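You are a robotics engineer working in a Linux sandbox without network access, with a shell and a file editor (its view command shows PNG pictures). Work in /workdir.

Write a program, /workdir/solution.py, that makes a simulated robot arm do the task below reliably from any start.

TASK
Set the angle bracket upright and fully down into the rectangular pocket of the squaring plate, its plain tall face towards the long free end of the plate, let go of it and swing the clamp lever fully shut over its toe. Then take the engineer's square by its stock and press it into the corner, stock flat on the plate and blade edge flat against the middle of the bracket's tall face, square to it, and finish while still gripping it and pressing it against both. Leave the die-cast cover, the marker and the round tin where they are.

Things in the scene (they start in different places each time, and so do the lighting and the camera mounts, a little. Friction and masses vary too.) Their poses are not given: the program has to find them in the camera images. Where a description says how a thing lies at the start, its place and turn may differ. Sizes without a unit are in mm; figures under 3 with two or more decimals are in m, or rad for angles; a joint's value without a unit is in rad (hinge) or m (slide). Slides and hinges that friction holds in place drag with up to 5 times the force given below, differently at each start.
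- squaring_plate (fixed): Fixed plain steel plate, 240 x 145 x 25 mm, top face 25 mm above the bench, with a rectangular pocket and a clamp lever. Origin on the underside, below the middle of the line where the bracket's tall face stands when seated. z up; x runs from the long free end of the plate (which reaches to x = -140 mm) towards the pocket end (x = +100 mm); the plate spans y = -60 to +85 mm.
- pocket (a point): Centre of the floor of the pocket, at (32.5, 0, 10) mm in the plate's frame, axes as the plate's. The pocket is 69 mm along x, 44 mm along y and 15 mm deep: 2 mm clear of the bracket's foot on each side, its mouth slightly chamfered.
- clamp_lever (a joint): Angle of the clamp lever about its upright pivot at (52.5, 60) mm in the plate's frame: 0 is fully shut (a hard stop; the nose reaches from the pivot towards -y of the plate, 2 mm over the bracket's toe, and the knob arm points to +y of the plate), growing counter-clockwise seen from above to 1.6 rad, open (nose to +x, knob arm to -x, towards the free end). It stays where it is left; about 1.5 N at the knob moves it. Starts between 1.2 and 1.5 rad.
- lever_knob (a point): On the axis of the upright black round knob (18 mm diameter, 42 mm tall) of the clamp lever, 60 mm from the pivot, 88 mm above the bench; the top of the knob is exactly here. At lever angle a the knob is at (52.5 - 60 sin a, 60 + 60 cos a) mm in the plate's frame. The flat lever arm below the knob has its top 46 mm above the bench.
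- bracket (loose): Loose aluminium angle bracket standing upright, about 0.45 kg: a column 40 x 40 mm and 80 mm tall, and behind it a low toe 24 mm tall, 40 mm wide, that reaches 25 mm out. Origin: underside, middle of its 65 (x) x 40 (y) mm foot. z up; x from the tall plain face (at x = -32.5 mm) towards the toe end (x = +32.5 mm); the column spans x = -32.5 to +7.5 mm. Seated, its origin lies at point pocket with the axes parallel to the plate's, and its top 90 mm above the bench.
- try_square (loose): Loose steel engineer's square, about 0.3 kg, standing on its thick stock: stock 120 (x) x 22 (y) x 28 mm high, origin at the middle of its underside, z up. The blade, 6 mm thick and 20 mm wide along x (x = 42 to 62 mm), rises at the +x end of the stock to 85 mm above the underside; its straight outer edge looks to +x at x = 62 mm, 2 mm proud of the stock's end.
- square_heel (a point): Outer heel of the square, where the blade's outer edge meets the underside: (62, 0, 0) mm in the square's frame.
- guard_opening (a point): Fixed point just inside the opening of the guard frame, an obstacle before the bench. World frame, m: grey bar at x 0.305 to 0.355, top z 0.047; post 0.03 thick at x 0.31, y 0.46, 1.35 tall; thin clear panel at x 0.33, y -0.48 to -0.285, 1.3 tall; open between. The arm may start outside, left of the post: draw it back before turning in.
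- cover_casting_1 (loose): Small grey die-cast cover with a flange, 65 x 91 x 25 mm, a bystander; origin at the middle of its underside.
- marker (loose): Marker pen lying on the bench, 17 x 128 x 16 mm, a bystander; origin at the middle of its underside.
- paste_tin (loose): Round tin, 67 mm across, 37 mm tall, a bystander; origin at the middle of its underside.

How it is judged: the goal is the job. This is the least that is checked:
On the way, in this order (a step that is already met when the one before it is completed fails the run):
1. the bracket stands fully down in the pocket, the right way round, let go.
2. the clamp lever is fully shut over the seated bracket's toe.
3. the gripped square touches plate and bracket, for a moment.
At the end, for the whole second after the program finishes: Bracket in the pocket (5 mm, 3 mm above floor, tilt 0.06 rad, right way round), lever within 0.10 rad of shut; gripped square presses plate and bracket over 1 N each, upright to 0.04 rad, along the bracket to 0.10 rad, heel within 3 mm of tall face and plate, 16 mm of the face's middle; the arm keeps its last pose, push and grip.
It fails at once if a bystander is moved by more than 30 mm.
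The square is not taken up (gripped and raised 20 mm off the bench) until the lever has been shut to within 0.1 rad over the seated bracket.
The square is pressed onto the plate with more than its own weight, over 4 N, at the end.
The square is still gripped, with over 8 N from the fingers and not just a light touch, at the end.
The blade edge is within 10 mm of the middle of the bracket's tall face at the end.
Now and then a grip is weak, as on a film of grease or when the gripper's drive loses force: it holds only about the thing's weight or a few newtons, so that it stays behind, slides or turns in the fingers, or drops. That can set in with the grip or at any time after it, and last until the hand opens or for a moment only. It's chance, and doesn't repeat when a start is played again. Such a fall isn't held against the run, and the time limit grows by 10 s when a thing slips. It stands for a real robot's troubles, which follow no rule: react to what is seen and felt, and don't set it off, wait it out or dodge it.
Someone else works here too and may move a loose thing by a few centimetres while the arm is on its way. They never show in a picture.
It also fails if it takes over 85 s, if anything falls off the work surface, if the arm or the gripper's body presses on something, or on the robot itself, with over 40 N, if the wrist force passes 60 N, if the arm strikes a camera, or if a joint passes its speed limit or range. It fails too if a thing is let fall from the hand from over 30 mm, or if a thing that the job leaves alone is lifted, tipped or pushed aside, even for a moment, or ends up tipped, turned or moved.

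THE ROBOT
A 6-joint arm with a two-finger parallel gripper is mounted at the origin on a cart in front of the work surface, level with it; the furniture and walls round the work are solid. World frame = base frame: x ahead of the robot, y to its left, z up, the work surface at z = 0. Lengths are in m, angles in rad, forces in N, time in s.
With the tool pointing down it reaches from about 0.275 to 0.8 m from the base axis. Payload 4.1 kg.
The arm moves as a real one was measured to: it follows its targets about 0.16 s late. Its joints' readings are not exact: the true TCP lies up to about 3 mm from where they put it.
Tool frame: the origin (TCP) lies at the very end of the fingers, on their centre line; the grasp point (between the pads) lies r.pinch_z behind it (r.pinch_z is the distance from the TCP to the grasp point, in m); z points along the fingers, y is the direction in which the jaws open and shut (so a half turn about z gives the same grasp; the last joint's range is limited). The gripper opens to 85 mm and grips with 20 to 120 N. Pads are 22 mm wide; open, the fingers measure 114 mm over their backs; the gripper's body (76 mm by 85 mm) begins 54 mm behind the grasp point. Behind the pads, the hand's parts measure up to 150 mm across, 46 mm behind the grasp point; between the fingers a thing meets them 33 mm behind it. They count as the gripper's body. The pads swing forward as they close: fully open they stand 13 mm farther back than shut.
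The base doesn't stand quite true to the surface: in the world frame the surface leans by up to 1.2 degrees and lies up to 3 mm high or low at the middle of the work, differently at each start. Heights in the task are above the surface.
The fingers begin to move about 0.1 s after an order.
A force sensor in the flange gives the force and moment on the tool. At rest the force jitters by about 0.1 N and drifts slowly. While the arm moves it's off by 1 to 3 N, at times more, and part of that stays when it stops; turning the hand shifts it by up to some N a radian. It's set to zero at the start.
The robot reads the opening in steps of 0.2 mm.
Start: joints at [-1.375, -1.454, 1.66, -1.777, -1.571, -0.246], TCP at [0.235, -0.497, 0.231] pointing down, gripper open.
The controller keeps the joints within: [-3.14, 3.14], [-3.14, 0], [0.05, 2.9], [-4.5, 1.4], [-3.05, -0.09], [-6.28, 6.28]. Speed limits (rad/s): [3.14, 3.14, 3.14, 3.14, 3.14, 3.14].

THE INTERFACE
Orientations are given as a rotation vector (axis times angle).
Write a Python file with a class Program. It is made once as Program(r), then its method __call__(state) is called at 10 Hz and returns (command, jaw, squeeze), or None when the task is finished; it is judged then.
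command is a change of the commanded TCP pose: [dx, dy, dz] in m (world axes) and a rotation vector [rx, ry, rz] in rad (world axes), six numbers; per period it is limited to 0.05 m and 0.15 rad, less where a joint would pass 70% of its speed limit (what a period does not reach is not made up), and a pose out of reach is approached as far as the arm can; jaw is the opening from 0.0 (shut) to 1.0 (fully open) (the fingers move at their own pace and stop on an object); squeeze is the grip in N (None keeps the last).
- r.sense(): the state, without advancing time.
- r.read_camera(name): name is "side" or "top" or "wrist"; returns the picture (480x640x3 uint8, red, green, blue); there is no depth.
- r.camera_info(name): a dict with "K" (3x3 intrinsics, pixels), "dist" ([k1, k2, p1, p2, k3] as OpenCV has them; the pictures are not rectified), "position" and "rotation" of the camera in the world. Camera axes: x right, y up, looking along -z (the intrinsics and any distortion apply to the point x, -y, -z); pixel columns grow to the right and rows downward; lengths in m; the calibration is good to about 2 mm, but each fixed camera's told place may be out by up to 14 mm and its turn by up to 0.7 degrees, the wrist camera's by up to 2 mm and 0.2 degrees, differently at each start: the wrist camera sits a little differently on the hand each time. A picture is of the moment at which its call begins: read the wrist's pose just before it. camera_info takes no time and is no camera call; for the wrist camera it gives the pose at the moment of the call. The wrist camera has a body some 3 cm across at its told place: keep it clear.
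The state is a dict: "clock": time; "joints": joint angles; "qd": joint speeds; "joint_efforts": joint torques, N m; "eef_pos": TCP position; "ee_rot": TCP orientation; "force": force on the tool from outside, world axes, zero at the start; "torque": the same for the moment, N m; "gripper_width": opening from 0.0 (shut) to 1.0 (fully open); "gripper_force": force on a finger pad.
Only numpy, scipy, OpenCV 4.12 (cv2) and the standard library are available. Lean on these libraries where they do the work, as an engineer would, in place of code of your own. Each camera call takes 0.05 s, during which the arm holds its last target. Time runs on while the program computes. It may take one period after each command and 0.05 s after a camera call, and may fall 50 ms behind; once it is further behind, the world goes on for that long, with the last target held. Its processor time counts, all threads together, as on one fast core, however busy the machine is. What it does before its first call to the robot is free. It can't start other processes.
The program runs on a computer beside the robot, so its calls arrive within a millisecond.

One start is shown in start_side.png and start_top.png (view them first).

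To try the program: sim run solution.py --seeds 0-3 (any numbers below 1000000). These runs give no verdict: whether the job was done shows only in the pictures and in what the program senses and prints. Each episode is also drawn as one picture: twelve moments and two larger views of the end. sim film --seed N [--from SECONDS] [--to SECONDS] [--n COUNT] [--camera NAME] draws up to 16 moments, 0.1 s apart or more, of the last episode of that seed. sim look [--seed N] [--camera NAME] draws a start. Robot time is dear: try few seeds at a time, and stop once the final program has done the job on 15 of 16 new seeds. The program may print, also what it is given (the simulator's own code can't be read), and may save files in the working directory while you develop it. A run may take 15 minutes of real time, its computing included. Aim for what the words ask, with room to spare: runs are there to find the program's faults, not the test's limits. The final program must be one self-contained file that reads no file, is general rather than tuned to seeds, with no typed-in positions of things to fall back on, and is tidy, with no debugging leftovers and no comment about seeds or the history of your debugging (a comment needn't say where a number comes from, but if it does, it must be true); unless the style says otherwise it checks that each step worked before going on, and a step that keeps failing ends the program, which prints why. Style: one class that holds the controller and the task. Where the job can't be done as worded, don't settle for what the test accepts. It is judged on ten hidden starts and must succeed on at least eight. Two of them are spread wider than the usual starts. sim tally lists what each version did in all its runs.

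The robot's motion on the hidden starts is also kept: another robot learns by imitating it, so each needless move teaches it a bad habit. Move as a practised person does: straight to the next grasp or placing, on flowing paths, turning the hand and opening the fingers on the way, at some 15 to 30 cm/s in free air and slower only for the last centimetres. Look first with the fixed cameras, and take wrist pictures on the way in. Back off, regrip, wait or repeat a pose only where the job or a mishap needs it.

```bash
cd /workdir; ls -la; sim --help; nproc; python3 -V
```

View /workdir/start_side.png

View /workdir/start_top.png

```text
total 948
drwxr-xr-x  3 agent agent   4096 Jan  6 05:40 .
drwxr-xr-x 23 root  root    4096 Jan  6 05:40 ..
drwxr-xr-x  2 agent agent   4096 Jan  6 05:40 pics
-rw-r--r--  1 agent agent 483917 Jan  1  1970 start_side.png
-rw-r--r--  1 agent agent 470583 Jan  1  1970 start_top.png
usage: sim [-h] {run,look,film,tally} ...

positional arguments:
  {run,look,film,tally}

options:
  -h, --help            show this help message and exit
4
Python 3.13.15
```

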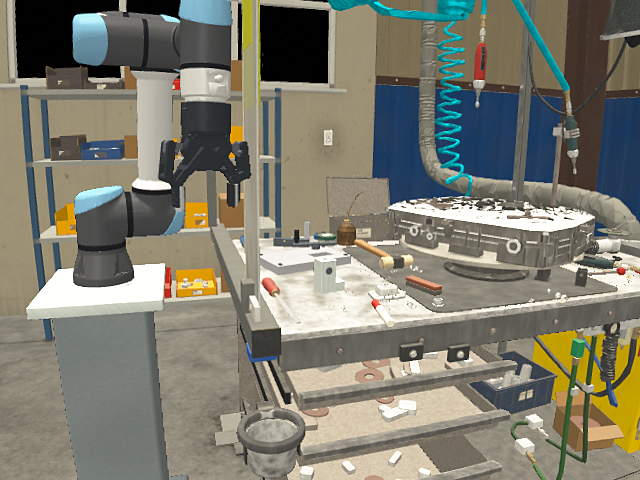

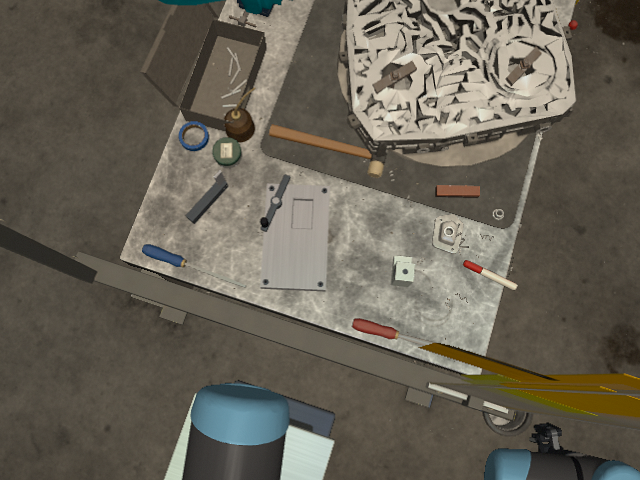

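```bash
cd /workdir; for c in run look film tally; do sim $c --help; done; ls pics; for s in 0 1 2 3 4 5; do sim look --seed $s --camera top; done; ls pics; python3 -c "import matplotlib; print(1)"; pip list 2>/dev/null
```

```text
usage: sim run [-h] [--seeds SEEDS] [--film] program

positional arguments:
  program

options:
  -h, --help     show this help message and exit
  --seeds SEEDS
  --film
usage: sim look [-h] [--seed SEED] [--camera CAMERA]

options:
  -h, --help       show this help message and exit
  --seed SEED
  --camera CAMERA
usage: sim film [-h] [--seed SEED] [--from START] [--to STOP] [--n N]
                [--camera CAMERA]

options:
  -h, --help       show this help message and exit
  --seed SEED
  --from START
  --to STOP
  --n N
  --camera CAMERA
usage: sim tally [-h] [program]

positional arguments:
  program

options:
  -h, --help  show this help message and exit
picture: /workdir/pics/look_1.png
picture: /workdir/pics/look_2.png
picture: /workdir/pics/look_3.png
picture: /workdir/pics/look_4.png
picture: /workdir/pics/look_5.png
picture: /workdir/pics/look_6.png
look_1.png
look_2.png
look_3.png
look_4.png
look_5.png
look_6.png
Traceback (most recent call last):
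  File "<string>", line 1, in <module>
    import matplotlib; print(1)
    ^^^^^^^^^^^^^^^^^
ModuleNotFoundError: No module named 'matplotlib'
```

```bash
cd /workdir; python3 -c "
import cv2,numpy as np
im=[cv2.imread(f'pics/look_{i}.png') for i in range(1,7)]
print(im[0].shape)
cv2.imwrite('m.png',np.vstack([np.hstack(im[:3]),np.hstack(im[3:])]))"
```

View /workdir/m.png

```text
(480, 640, 3)
```

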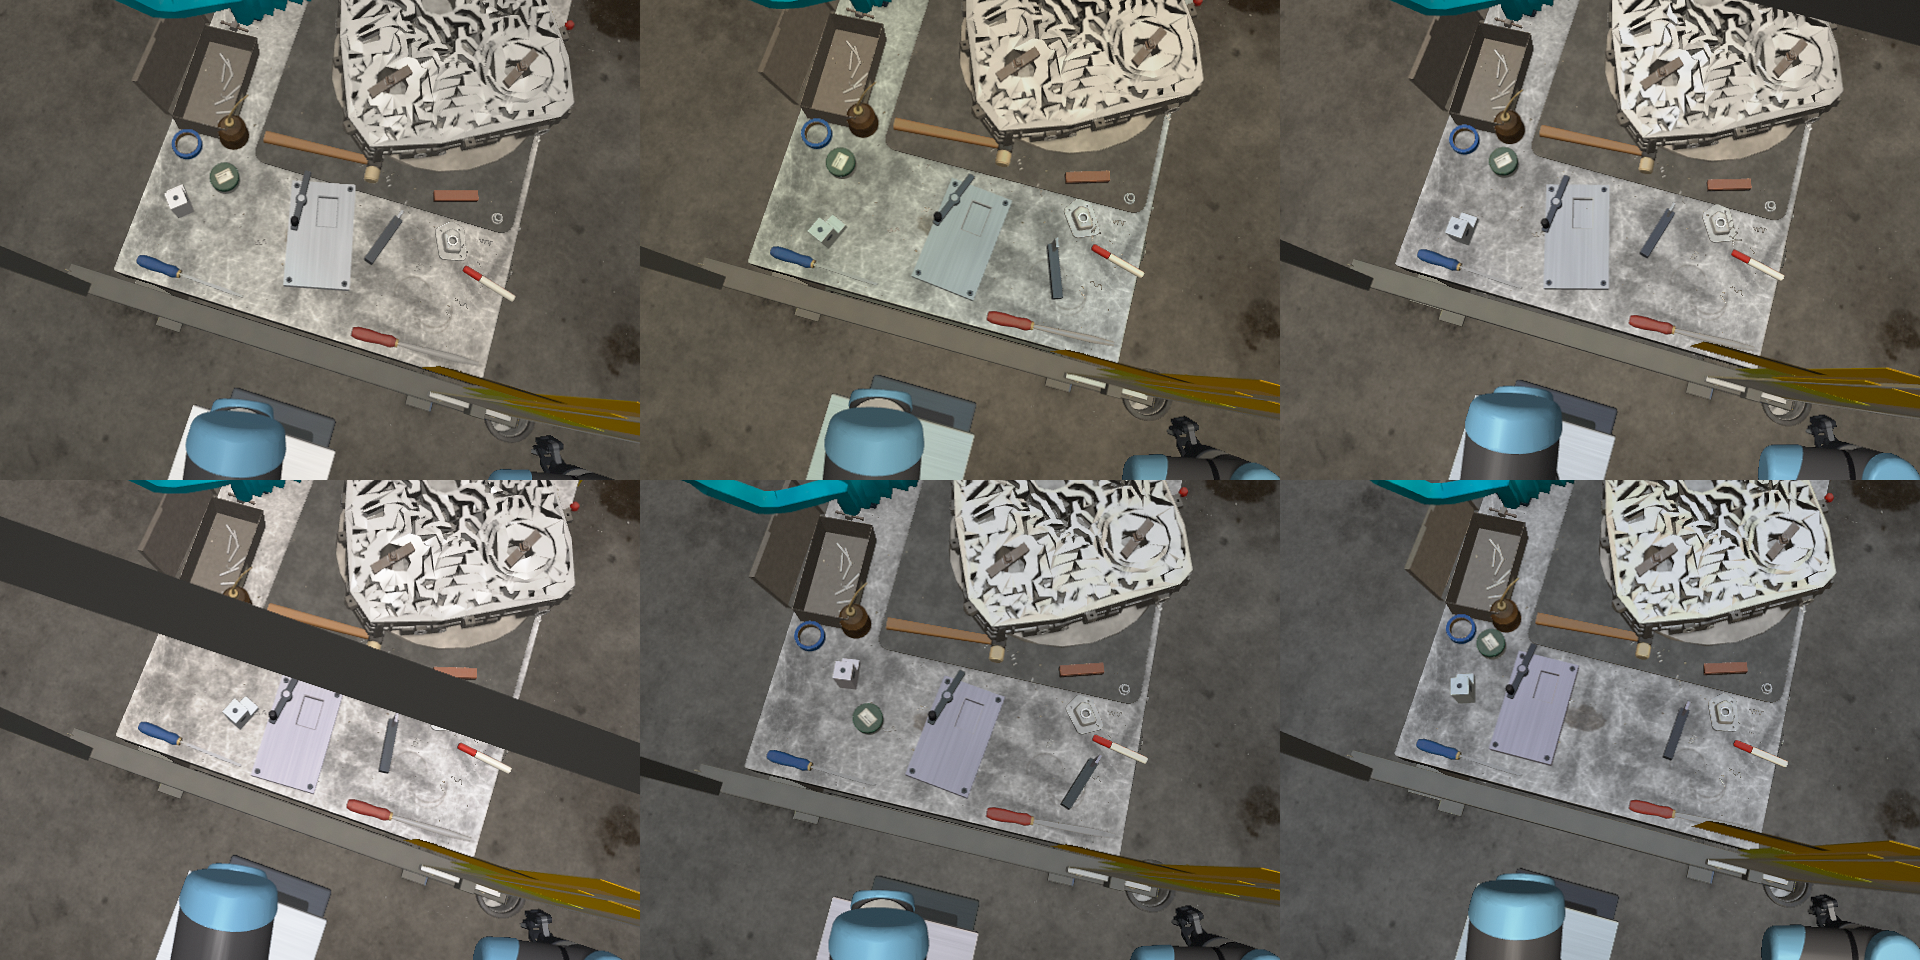

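```bash
cd /workdir; time (for s in $(seq 6 29); do sim look --seed $s --camera top >/dev/null; done); python3 -c "
import cv2,numpy as np
im=[cv2.imread(f'pics/look_{i}.png')[90:390,90:570] for i in range(7,31)]
cv2.imwrite('m.png',np.vstack([np.hstack(im[i:i+4]) for i in range(0,24,4)]))"; sim look --seed 0 --camera wrist; sim look --seed 0
```

View /workdir/m.png

```text
picture: /workdir/pics/look_31.png
picture: /workdir/pics/look_32.png

real	1m27.041s
user	0m0.873s
sys	0m0.246s
```

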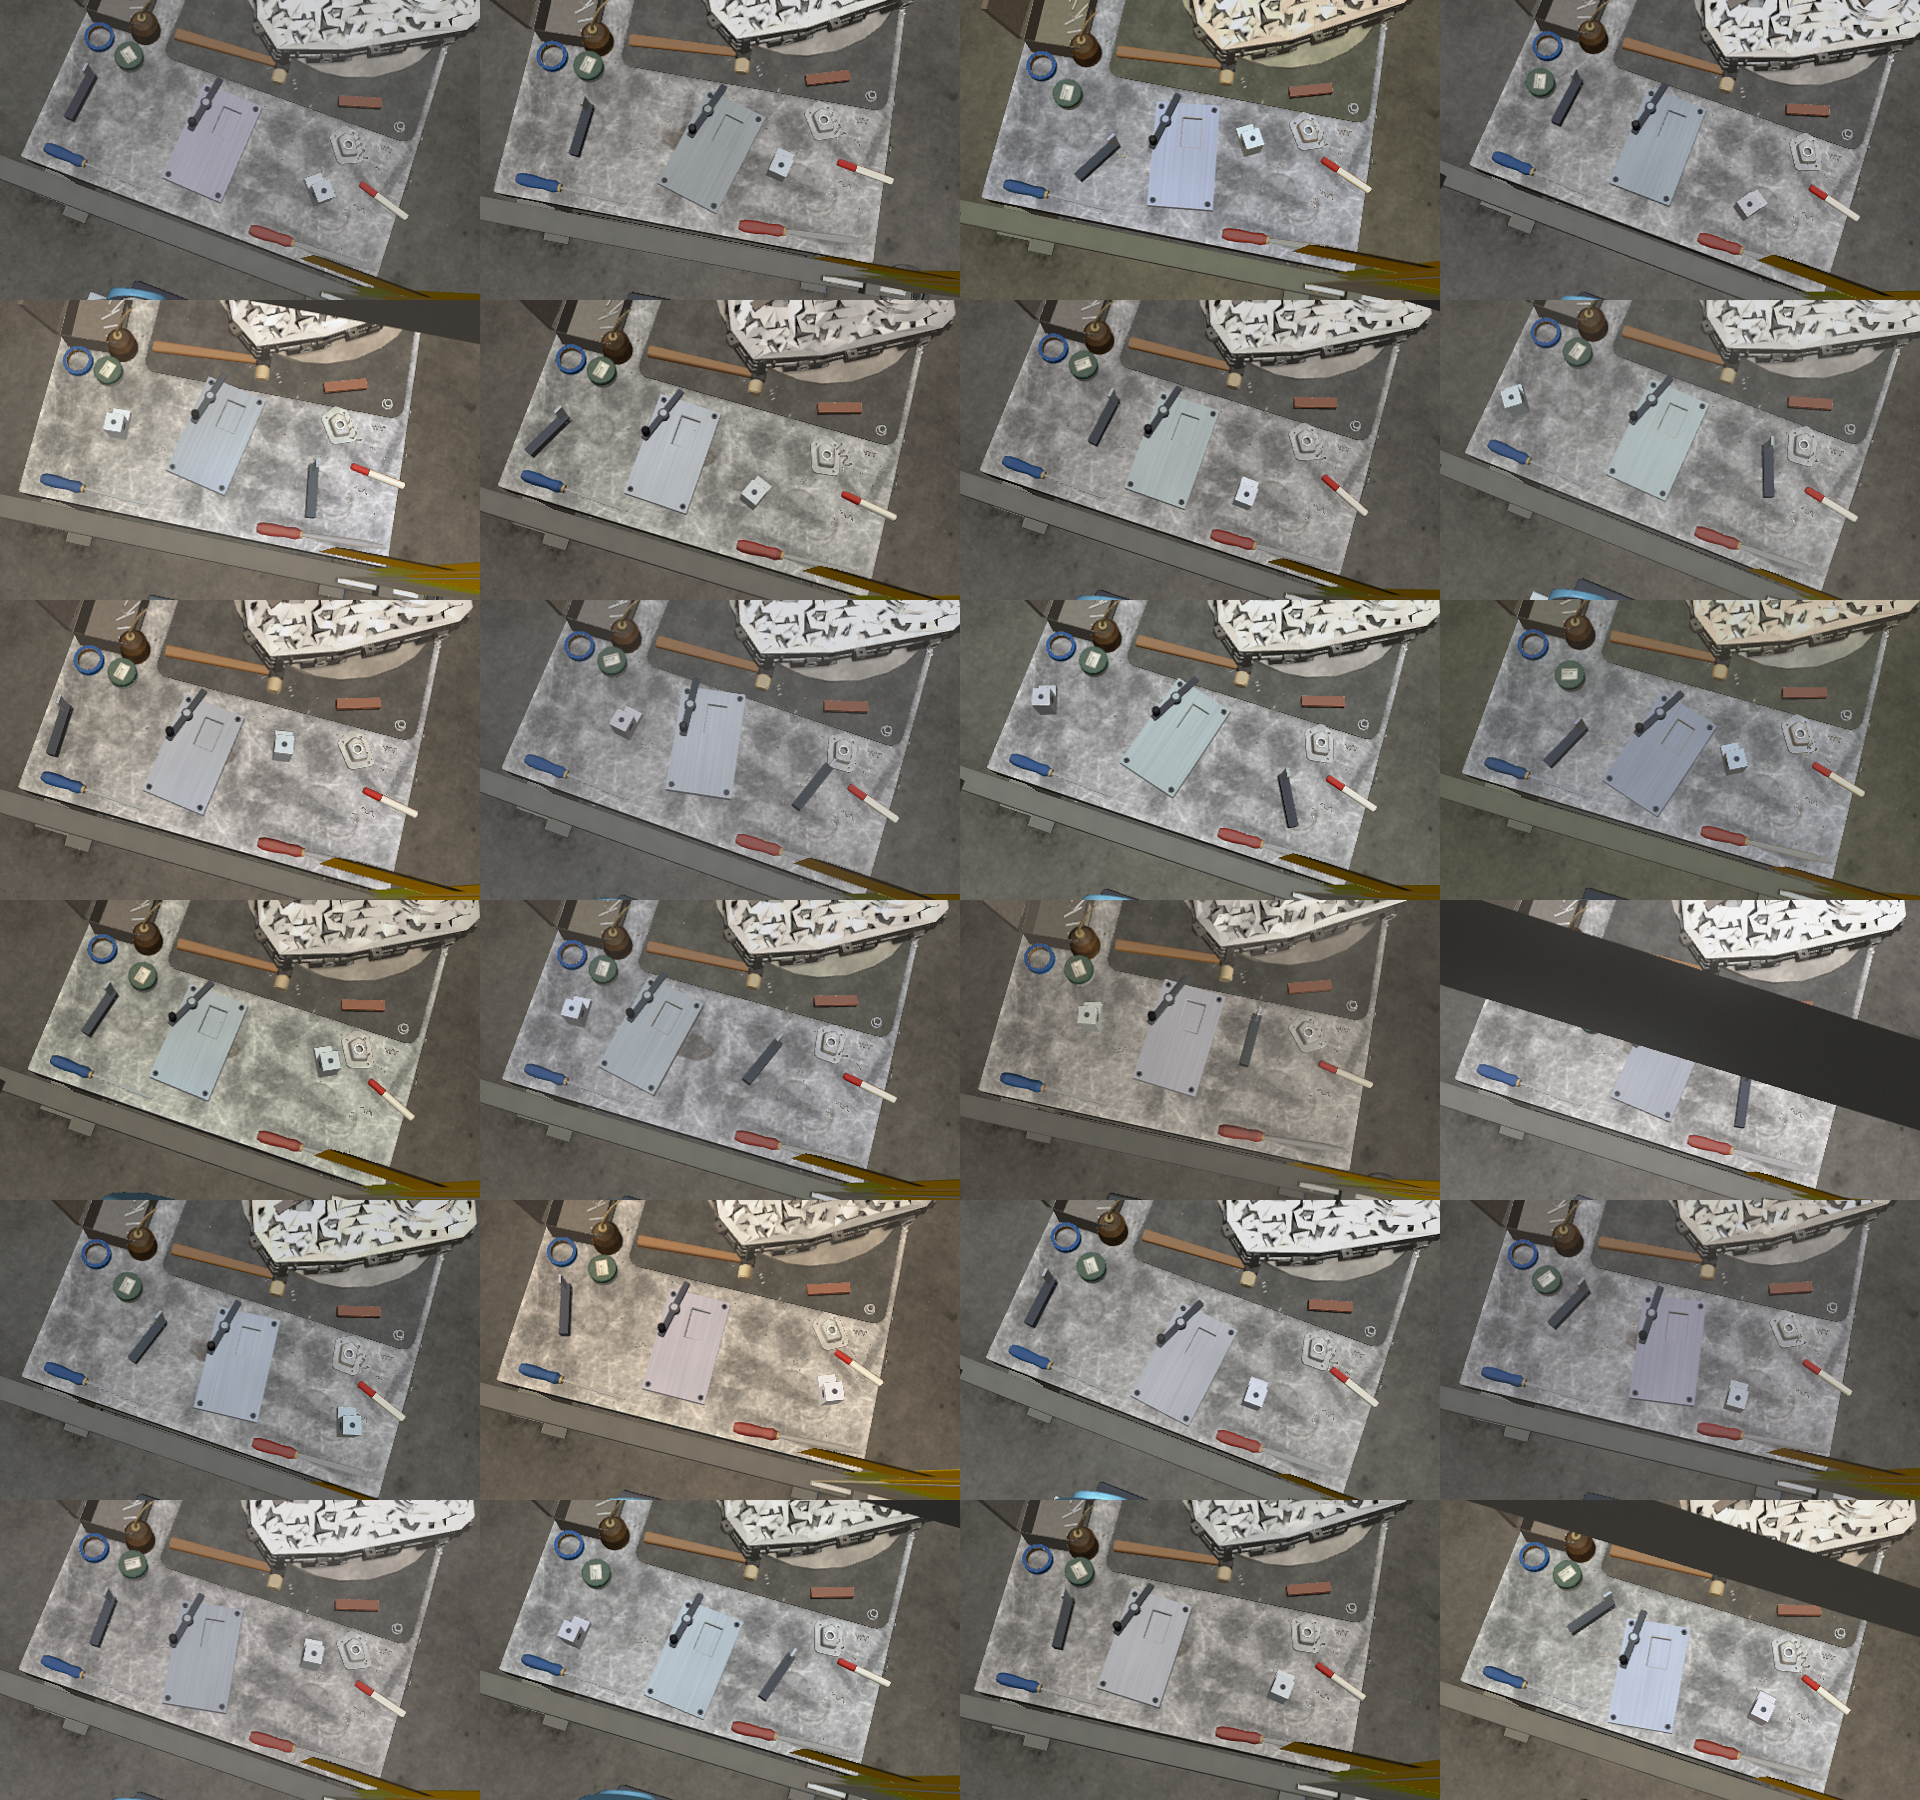

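```bash
cd /workdir; mkdir -p d; cat > p0.py <<'E'
import numpy as np, pickle, os
class Program:
    def __init__(s,r):
        s.r=r
        np.set_printoptions(precision=4,suppress=True)
        print([a for a in dir(r) if not a.startswith('_')], r.pinch_z)
        print(r.sense())
        for c in ('top','side','wrist'): print(c, r.camera_info(c))
        print(os.getcwd())
    def __call__(s,st): return None
E
sim run p0.py --seeds 21; ls pics
```

View /workdir/pics/look_31.png

View /workdir/pics/look_32.png

```text
seed 21: ran (1.3 s)
  peaks (forces smoothed over 0.04 s; joint_speed as a share of its limit): {'wrist_N': 0.02, 'joint_speed': 0.0}
  printed:
    ['Unreachable', 'camera_info', 'pinch_z', 'read_camera', 'sense'] 0.0187
    {'clock': 0.0, 'joints': array([-1.3751, -1.4535,  1.66  , -1.7773, -1.5708, -0.2461]), 'qd': array([ 0.0003, -0.0001, -0.0007, -0.0004, -0.0001, -0.0008]), 'joint_efforts': array([  0.5796, -28.1059, -22.7018,  -2.5545,  -0.011 ,  -0.0346]), 'eef_pos': array([ 0.2352, -0.4972,  0.2313]), 'ee_rot': array([ 2.6542, -1.6807, -0.    ]), 'force': array([0., 0., 0.]), 'torque': array([-0.0016,  0.0009, -0.0072]), 'gripper_force': 0.0, 'gripper_width': 0.9990632318501169}
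    top {'K': array([[614.039 ,   0.    , 317.9033],
           [  0.    , 614.039 , 227.6533],
           [  0.    ,   0.    ,   1.    ]]), 'dist': array([-0.0381,  0.    ,  0.    ,  0.    ,  0.    ]), 'position': array([ 0.3171, -0.0856,  1.4013]), 'rotation': array([ 0.1905, -0.1461, -1.2675])}
    side {'K': array([[476.0923,   0.    , 316.695 ],
           [  0.    , 476.0923, 236.1426],
           [  0.    ,   0.    ,   1.    ]]), 'dist': array([-0.1132,  0.    ,  0.    ,  0.    ,  0.    ]), 'position': array([ 0.2002, -1.2215,  0.3641]), 'rotation': array([ 1.3556, -0.1713, -0.2649])}
    wrist {'K': array([[535.3126,   0.    , 317.1871],
           [  0.    , 535.3126, 242.9395],
           [  0.    ,   0.    ,   1.    ]]), 'dist': array([-0.0884,  0.    ,  0.    ,  0.    ,  0.    ]), 'position': array([ 0.2696, -0.5577,  0.3734]), 'rotation': array([-0.0846,  0.38  , -2.6756])}
    /workdir
1 run
look_1.png
look_10.png
look_11.png
look_12.png
look_13.png
look_14.png
look_15.png
look_16.png
look_17.png
look_18.png
look_19.png
look_2.png
look_20.png
look_21.png
look_22.png
look_23.png
look_24.png
look_25.png
look_26.png
look_27.png
look_28.png
look_29.png
look_3.png
look_30.png
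look_31.png
look_32.png
look_4.png
look_5.png
look_6.png
look_7.png
look_8.png
look_9.png
```

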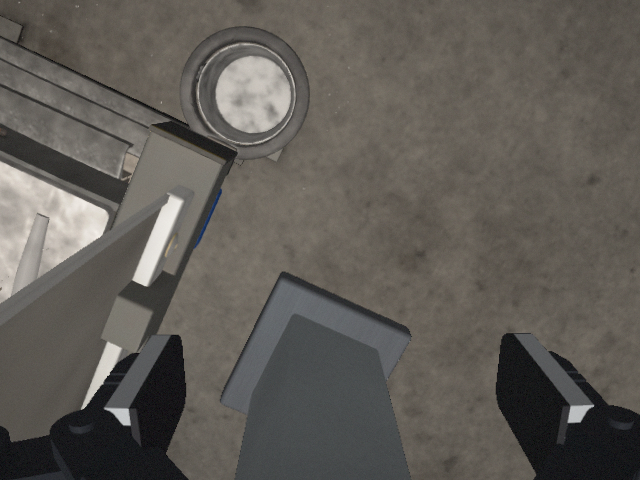

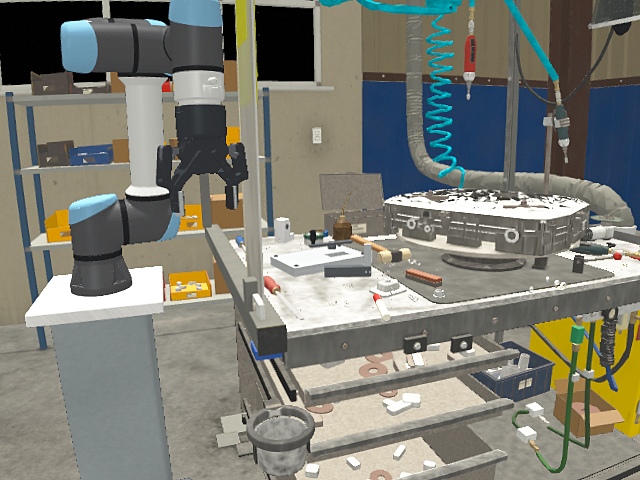

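```bash
cd /workdir; cat > p1.py <<'E'
import numpy as np, pickle, time
from scipy.spatial.transform import Rotation as R
from scipy.interpolate import CubicSpline
def down(yaw): return R.from_euler('z',yaw)*R.from_rotvec([np.pi,0,0])
class Program:
    def __init__(s,r):
        s.r=r; s.log=[]; s.pics=[]
        s.g=s.run()
    def snap(s,n):
        st=s.r.sense(); ci=s.r.camera_info(n); im=s.r.read_camera(n); s.pics.append((n,st,ci,im))
    def go(s,pts,T,every=0):
        P=np.vstack([s.c,pts]); d=np.r_[0,np.cumsum(np.linalg.norm(np.diff(P[:,:3],axis=0),axis=1))]
        sp=CubicSpline(d/d[-1],P,bc_type='natural'); n=int(T*10)
        for i in range(1,n+1):
            u=i/n; q=sp(u*u*(3-2*u)); dd=q-s.c; s.c=q
            if every and i%every==0: s.snap('wrist')
            yield ([*dd[:3],0,0,dd[3]],1.0,None)
    def run(s):
        st=s.r.sense(); M=R.from_rotvec(st['ee_rot']).as_matrix()
        s.c=np.r_[st['eef_pos'],np.arctan2(M[1,0],M[0,0])]
        s.snap('top'); s.snap('side')
        yield from s.go([[0.2,-0.36,0.25,-1.0],[0.24,-0.2,0.28,-0.6],[0.36,-0.08,0.3,-0.2],[0.48,0,0.3,0]],3,4)
        for p in ([0.52,0.22,0.2,0],[0.52,0.0,0.16,0],[0.52,-0.17,0.2,0]):
            yield from s.go([p],1.6,4)
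            for i in range(4): yield ([0]*6,1.0,None)
            s.snap('wrist')
        pickle.dump((s.log,s.pics),open('d/a_%d.pk'%(time.time()*10),'wb'))
    def __call__(s,st):
        s.log.append((st,getattr(s,'c',None)))
        return next(s.g,None)
E
sim run p1.py --seeds 0-1; ls d
```

```text
seed 0: ran (11.5 s)
  peaks (forces smoothed over 0.04 s; joint_speed as a share of its limit): {'wrist_N': 1.62, 'joint_speed': 0.32}
seed 1: ran (11.5 s)
  peaks (forces smoothed over 0.04 s; joint_speed as a share of its limit): {'wrist_N': 1.62, 'joint_speed': 0.32}
seed 0 drawn, picture: /workdir/pics/film_3_0.png
seed 1 drawn, picture: /workdir/pics/film_3_1.png
2 run
a_17992142523.pk
a_17992142533.pk
```

```bash
cd /workdir; cat > mont.py <<'E'
import cv2,numpy as np
def mont(ims,n=4,f='m.png',s=1):
    ims=[cv2.resize(i,None,fx=s,fy=s,interpolation=cv2.INTER_AREA if s<1 else cv2.INTER_CUBIC) for i in ims]
    while len(ims)%n: ims.append(ims[0]*0)
    cv2.imwrite(f,np.vstack([np.hstack(ims[i:i+n]) for i in range(0,len(ims),n)])[...,::-1])
E
python3 -c "
import pickle,glob
from mont import *
l,p=pickle.load(open(sorted(glob.glob('d/a_*'))[0],'rb'))
mont([x[3] for x in p[2:]],5,s=.62)
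for x in p: print(x[0],round(x[1]['clock'],2),x[1]['eef_pos'].round(3),x[1]['joints'].round(3))
for st,c in l[:50]: print(round(st['clock'],3),st['eef_pos'].round(4),None if c is None else c.round(4),st['force'].round(2))
"
```

View /workdir/m.png

View /workdir/pics/film_3_0.png

```text
top 0.0 [ 0.235 -0.497  0.231] [-1.375 -1.454  1.66  -1.777 -1.571 -0.246]
side 0.05 [ 0.235 -0.497  0.231] [-1.375 -1.454  1.66  -1.777 -1.571 -0.246]
wrist 0.4 [ 0.233 -0.491  0.232] [-1.377 -1.468  1.675 -1.777 -1.571 -0.251]
wrist 0.85 [ 0.217 -0.443  0.238] [-1.391 -1.593  1.788 -1.766 -1.571 -0.297]
wrist 1.3 [ 0.201 -0.353  0.252] [-1.39  -1.82   1.947 -1.697 -1.571 -0.405]
wrist 1.75 [ 0.223 -0.24   0.273] [-1.244 -2.042  2.032 -1.56  -1.571 -0.526]
wrist 2.2 [ 0.291 -0.141  0.292] [-0.877 -2.053  1.988 -1.506 -1.571 -0.48 ]
wrist 2.65 [ 0.378 -0.069  0.301] [-0.537 -1.887  1.868 -1.552 -1.571 -0.371]
wrist 3.1 [ 0.447 -0.022  0.301] [-0.352 -1.724  1.746 -1.593 -1.571 -0.305]
wrist 3.75 [0.481 0.007 0.297] [-0.267 -1.64   1.683 -1.614 -1.571 -0.267]
wrist 4.2 [0.491 0.061 0.272] [-0.151 -1.601  1.709 -1.678 -1.571 -0.151]
wrist 4.65 [0.506 0.14  0.236] [ 0.012 -1.516  1.715 -1.77  -1.571  0.012]
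wrist 5.1 [0.517 0.204 0.207] [ 0.132 -1.426  1.691 -1.836 -1.571  0.132]
wrist 5.65 [0.52 0.22 0.2 ] [ 0.161 -1.401  1.681 -1.851 -1.571  0.161]
wrist 6.0 [0.52  0.213 0.199] [ 0.148 -1.407  1.692 -1.856 -1.571  0.147]
wrist 6.45 [0.52  0.159 0.189] [ 0.048 -1.442  1.758 -1.888 -1.571  0.047]
wrist 6.9 [0.52  0.08  0.175] [-0.105 -1.471  1.831 -1.931 -1.571 -0.105]
wrist 7.35 [0.52  0.016 0.163] [-0.23  -1.475  1.867 -1.963 -1.571 -0.23 ]
wrist 7.9 [0.52 0.   0.16] [-0.261 -1.473  1.873 -1.971 -1.571 -0.261]
wrist 8.25 [ 0.52  -0.006  0.161] [-0.271 -1.474  1.871 -1.967 -1.571 -0.272]
wrist 8.7 [ 0.52  -0.047  0.171] [-0.35  -1.478  1.848 -1.941 -1.571 -0.35 ]
wrist 9.15 [ 0.52  -0.108  0.186] [-0.46  -1.469  1.798 -1.9   -1.571 -0.46 ]
wrist 9.6 [ 0.52  -0.158  0.197] [-0.544 -1.449  1.745 -1.867 -1.571 -0.543]
wrist 10.15 [ 0.52 -0.17  0.2 ] [-0.563 -1.442  1.73  -1.858 -1.571 -0.563]
0.0 [ 0.2352 -0.4972  0.2313] None [0. 0. 0.]
0.2 [ 0.2351 -0.497   0.2313] [ 0.2345 -0.4952  0.2315 -1.1279] [-0.48  0.03 -0.16]
0.3 [ 0.2345 -0.4955  0.2315] [ 0.2325 -0.4896  0.2322 -1.1246] [-0.51 -1.05  0.16]
0.4 [ 0.2331 -0.4914  0.232 ] [ 0.2293 -0.4806  0.2334 -1.1193] [-0.54 -0.79  0.54]
0.55 [ 0.2298 -0.482   0.2332] [ 0.225  -0.4683  0.2349 -1.1118] [-0.24 -0.5  -1.29]
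0.65 [ 0.2265 -0.4728  0.2343] [ 0.2199 -0.4532  0.2368 -1.1018] [-0.22  0.56  0.21]
0.75 [ 0.2221 -0.4596  0.2361] [ 0.2144 -0.4353  0.2391 -1.0885] [-1.68 -1.12  0.34]
0.85 [ 0.2169 -0.4434  0.2383] [ 0.2089 -0.415   0.2418 -1.0704] [ 0.28 -1.73  0.08]
1.0 [ 0.2102 -0.4194  0.2417] [ 0.204  -0.3924  0.245  -1.0458] [-0.06 -0.34 -1.3 ]
1.1 [ 0.2062 -0.4013  0.2442] [ 0.2006 -0.3676  0.2488 -1.012 ] [-0.48 -0.61 -0.91]
1.2 [ 0.2027 -0.3788  0.2477] [ 0.1995 -0.3409  0.2532 -0.9662] [ 0.5   1.03 -1.1 ]
1.3 [ 0.2009 -0.3535  0.2518] [ 0.2013 -0.3126  0.2581 -0.9079] [-3.23 -0.44 -0.58]
1.45 [ 0.2019 -0.3191  0.2577] [ 0.2064 -0.2834  0.2636 -0.8387] [-1.71 -2.17 -0.65]
1.55 [ 0.2055 -0.2955  0.2618] [ 0.2147 -0.2541  0.2692 -0.7611] [-2.31  0.68 -0.25]
1.65 [ 0.2125 -0.2683  0.267 ] [ 0.2263 -0.2254  0.2749 -0.6783] [-1.55  1.34  0.69]
1.75 [ 0.2228 -0.2402  0.2725] [ 0.2412 -0.198   0.2804 -0.5938] [-3.03  1.51 -1.16]
1.9 [ 0.2393 -0.2053  0.2793] [ 0.259  -0.1727  0.2855 -0.5109] [-2.83 -1.16 -0.35]
2.0 [ 0.2531 -0.1844  0.2833] [ 0.279  -0.1494  0.2899 -0.432 ] [-3.94 -0.58 -0.4 ]
2.1 [ 0.2709 -0.1621  0.2877] [ 0.3006 -0.1281  0.2937 -0.3585] [-4.53 -0.28  0.82]
2.2 [ 0.2911 -0.1405  0.2918] [ 0.323  -0.1086  0.2968 -0.292 ] [-6.25 -0.63  0.02]
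2.35 [ 0.3181 -0.1146  0.2961] [ 0.3455 -0.0908  0.299  -0.2336] [-4.61 -1.2  -1.36]
2.45 [ 0.3362 -0.0997  0.2982] [ 0.3674 -0.0746  0.3004 -0.184 ] [-5.15  0.15 -0.69]
2.55 [ 0.3569 -0.084   0.2999] [ 0.3882 -0.06    0.3011 -0.1427] [-4.82 -1.14 -0.17]
2.65 [ 0.3776 -0.0689  0.301 ] [ 0.4077 -0.0468  0.3013 -0.1082] [-4.33 -1.33 -0.19]
2.8 [ 0.4027 -0.0509  0.3014] [ 0.4254 -0.0351  0.3012 -0.0796] [-4.41 -1.81 -1.65]
2.9 [ 0.4176 -0.0409  0.3015] [ 0.441  -0.0249  0.301  -0.0557] [-4.47 -2.37  0.28]
3.0 [ 0.4329 -0.0308  0.3014] [ 0.4544 -0.0163  0.3007 -0.0362] [-5.84 -3.43  0.08]
3.1 [ 0.447  -0.0215  0.301 ] [ 0.4653 -0.0094  0.3004 -0.0207] [-4.21 -0.41  0.26]
3.25 [ 0.4621 -0.0116  0.3005] [ 0.4733 -0.0043  0.3002 -0.0094] [-5.16 -2.2   0.44]
3.35 [ 0.4693 -0.007   0.3003] [ 0.4783 -0.0011  0.3    -0.0024] [-5.79 -2.94  0.02]
3.45 [ 0.475  -0.0033  0.3001] [0.48 0.   0.3  0.  ] [-5.92 -1.67  0.5 ]
3.55 [ 0.4783 -0.0009  0.2999] [0.4804 0.0025 0.2989 0.    ] [-5.5  -1.88 -0.66]
3.65 [0.4799 0.0017 0.2991] [0.4817 0.0095 0.2957 0.    ] [-5.92 -2.44 -0.82]
3.75 [0.4813 0.0071 0.2967] [0.4837 0.0203 0.2908 0.    ] [-5.65 -2.19 -0.87]
3.9 [0.4834 0.0184 0.2916] [0.4862 0.0344 0.2844 0.    ] [-5.28 -3.13 -0.78]
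4.0 [0.4855 0.029  0.2868] [0.4893 0.051  0.2768 0.    ] [-6.71 -1.52  0.04]
4.1 [0.4883 0.0436 0.2802] [0.4927 0.0696 0.2684 0.    ] [-5.06 -3.18 -0.05]
4.2 [0.4915 0.0608 0.2724] [0.4963 0.0895 0.2593 0.    ] [-4.54 -3.12  1.01]
4.35 [0.4957 0.0848 0.2614] [0.5  0.11 0.25 0.  ] [-5.63 -3.68 -1.48]
4.45 [0.4989 0.1013 0.254 ] [0.5037 0.1305 0.2407 0.    ] [-4.63 -1.87 -1.11]
4.55 [0.5024 0.1204 0.2453] [0.5073 0.1504 0.2316 0.    ] [-4.31 -0.7  -1.33]
4.65 [0.506  0.14   0.2364] [0.5107 0.169  0.2232 0.    ] [-4.67 -2.24 -0.91]
4.8 [0.5101 0.1641 0.2254] [0.5138 0.1856 0.2156 0.    ] [-6.14 -2.58 -0.84]
4.9 [0.5127 0.178  0.2191] [0.5163 0.1997 0.2092 0.    ] [-4.89 -2.67  0.13]
5.0 [0.5152 0.192  0.2127] [0.5183 0.2105 0.2043 0.    ] [-4.82 -2.52 -0.45]
5.1 [0.5172 0.204  0.2072] [0.5196 0.2175 0.2011 0.    ] [-6.73 -1.44 -1.38]
5.25 [0.5191 0.2149 0.2023] [0.52 0.22 0.2  0.  ] [-5.52 -3.13 -0.03]
5.35 [0.5196 0.2182 0.2008] [0.52 0.22 0.2  0.  ] [-5.26 -1.3  -0.05]
5.45 [0.5199 0.2195 0.2002] [0.52 0.22 0.2  0.  ] [-5.49 -2.07 -0.03]
5.55 [0.52   0.2198 0.2001] [0.52 0.22 0.2  0.  ] [-5.27 -2.17  0.08]
```

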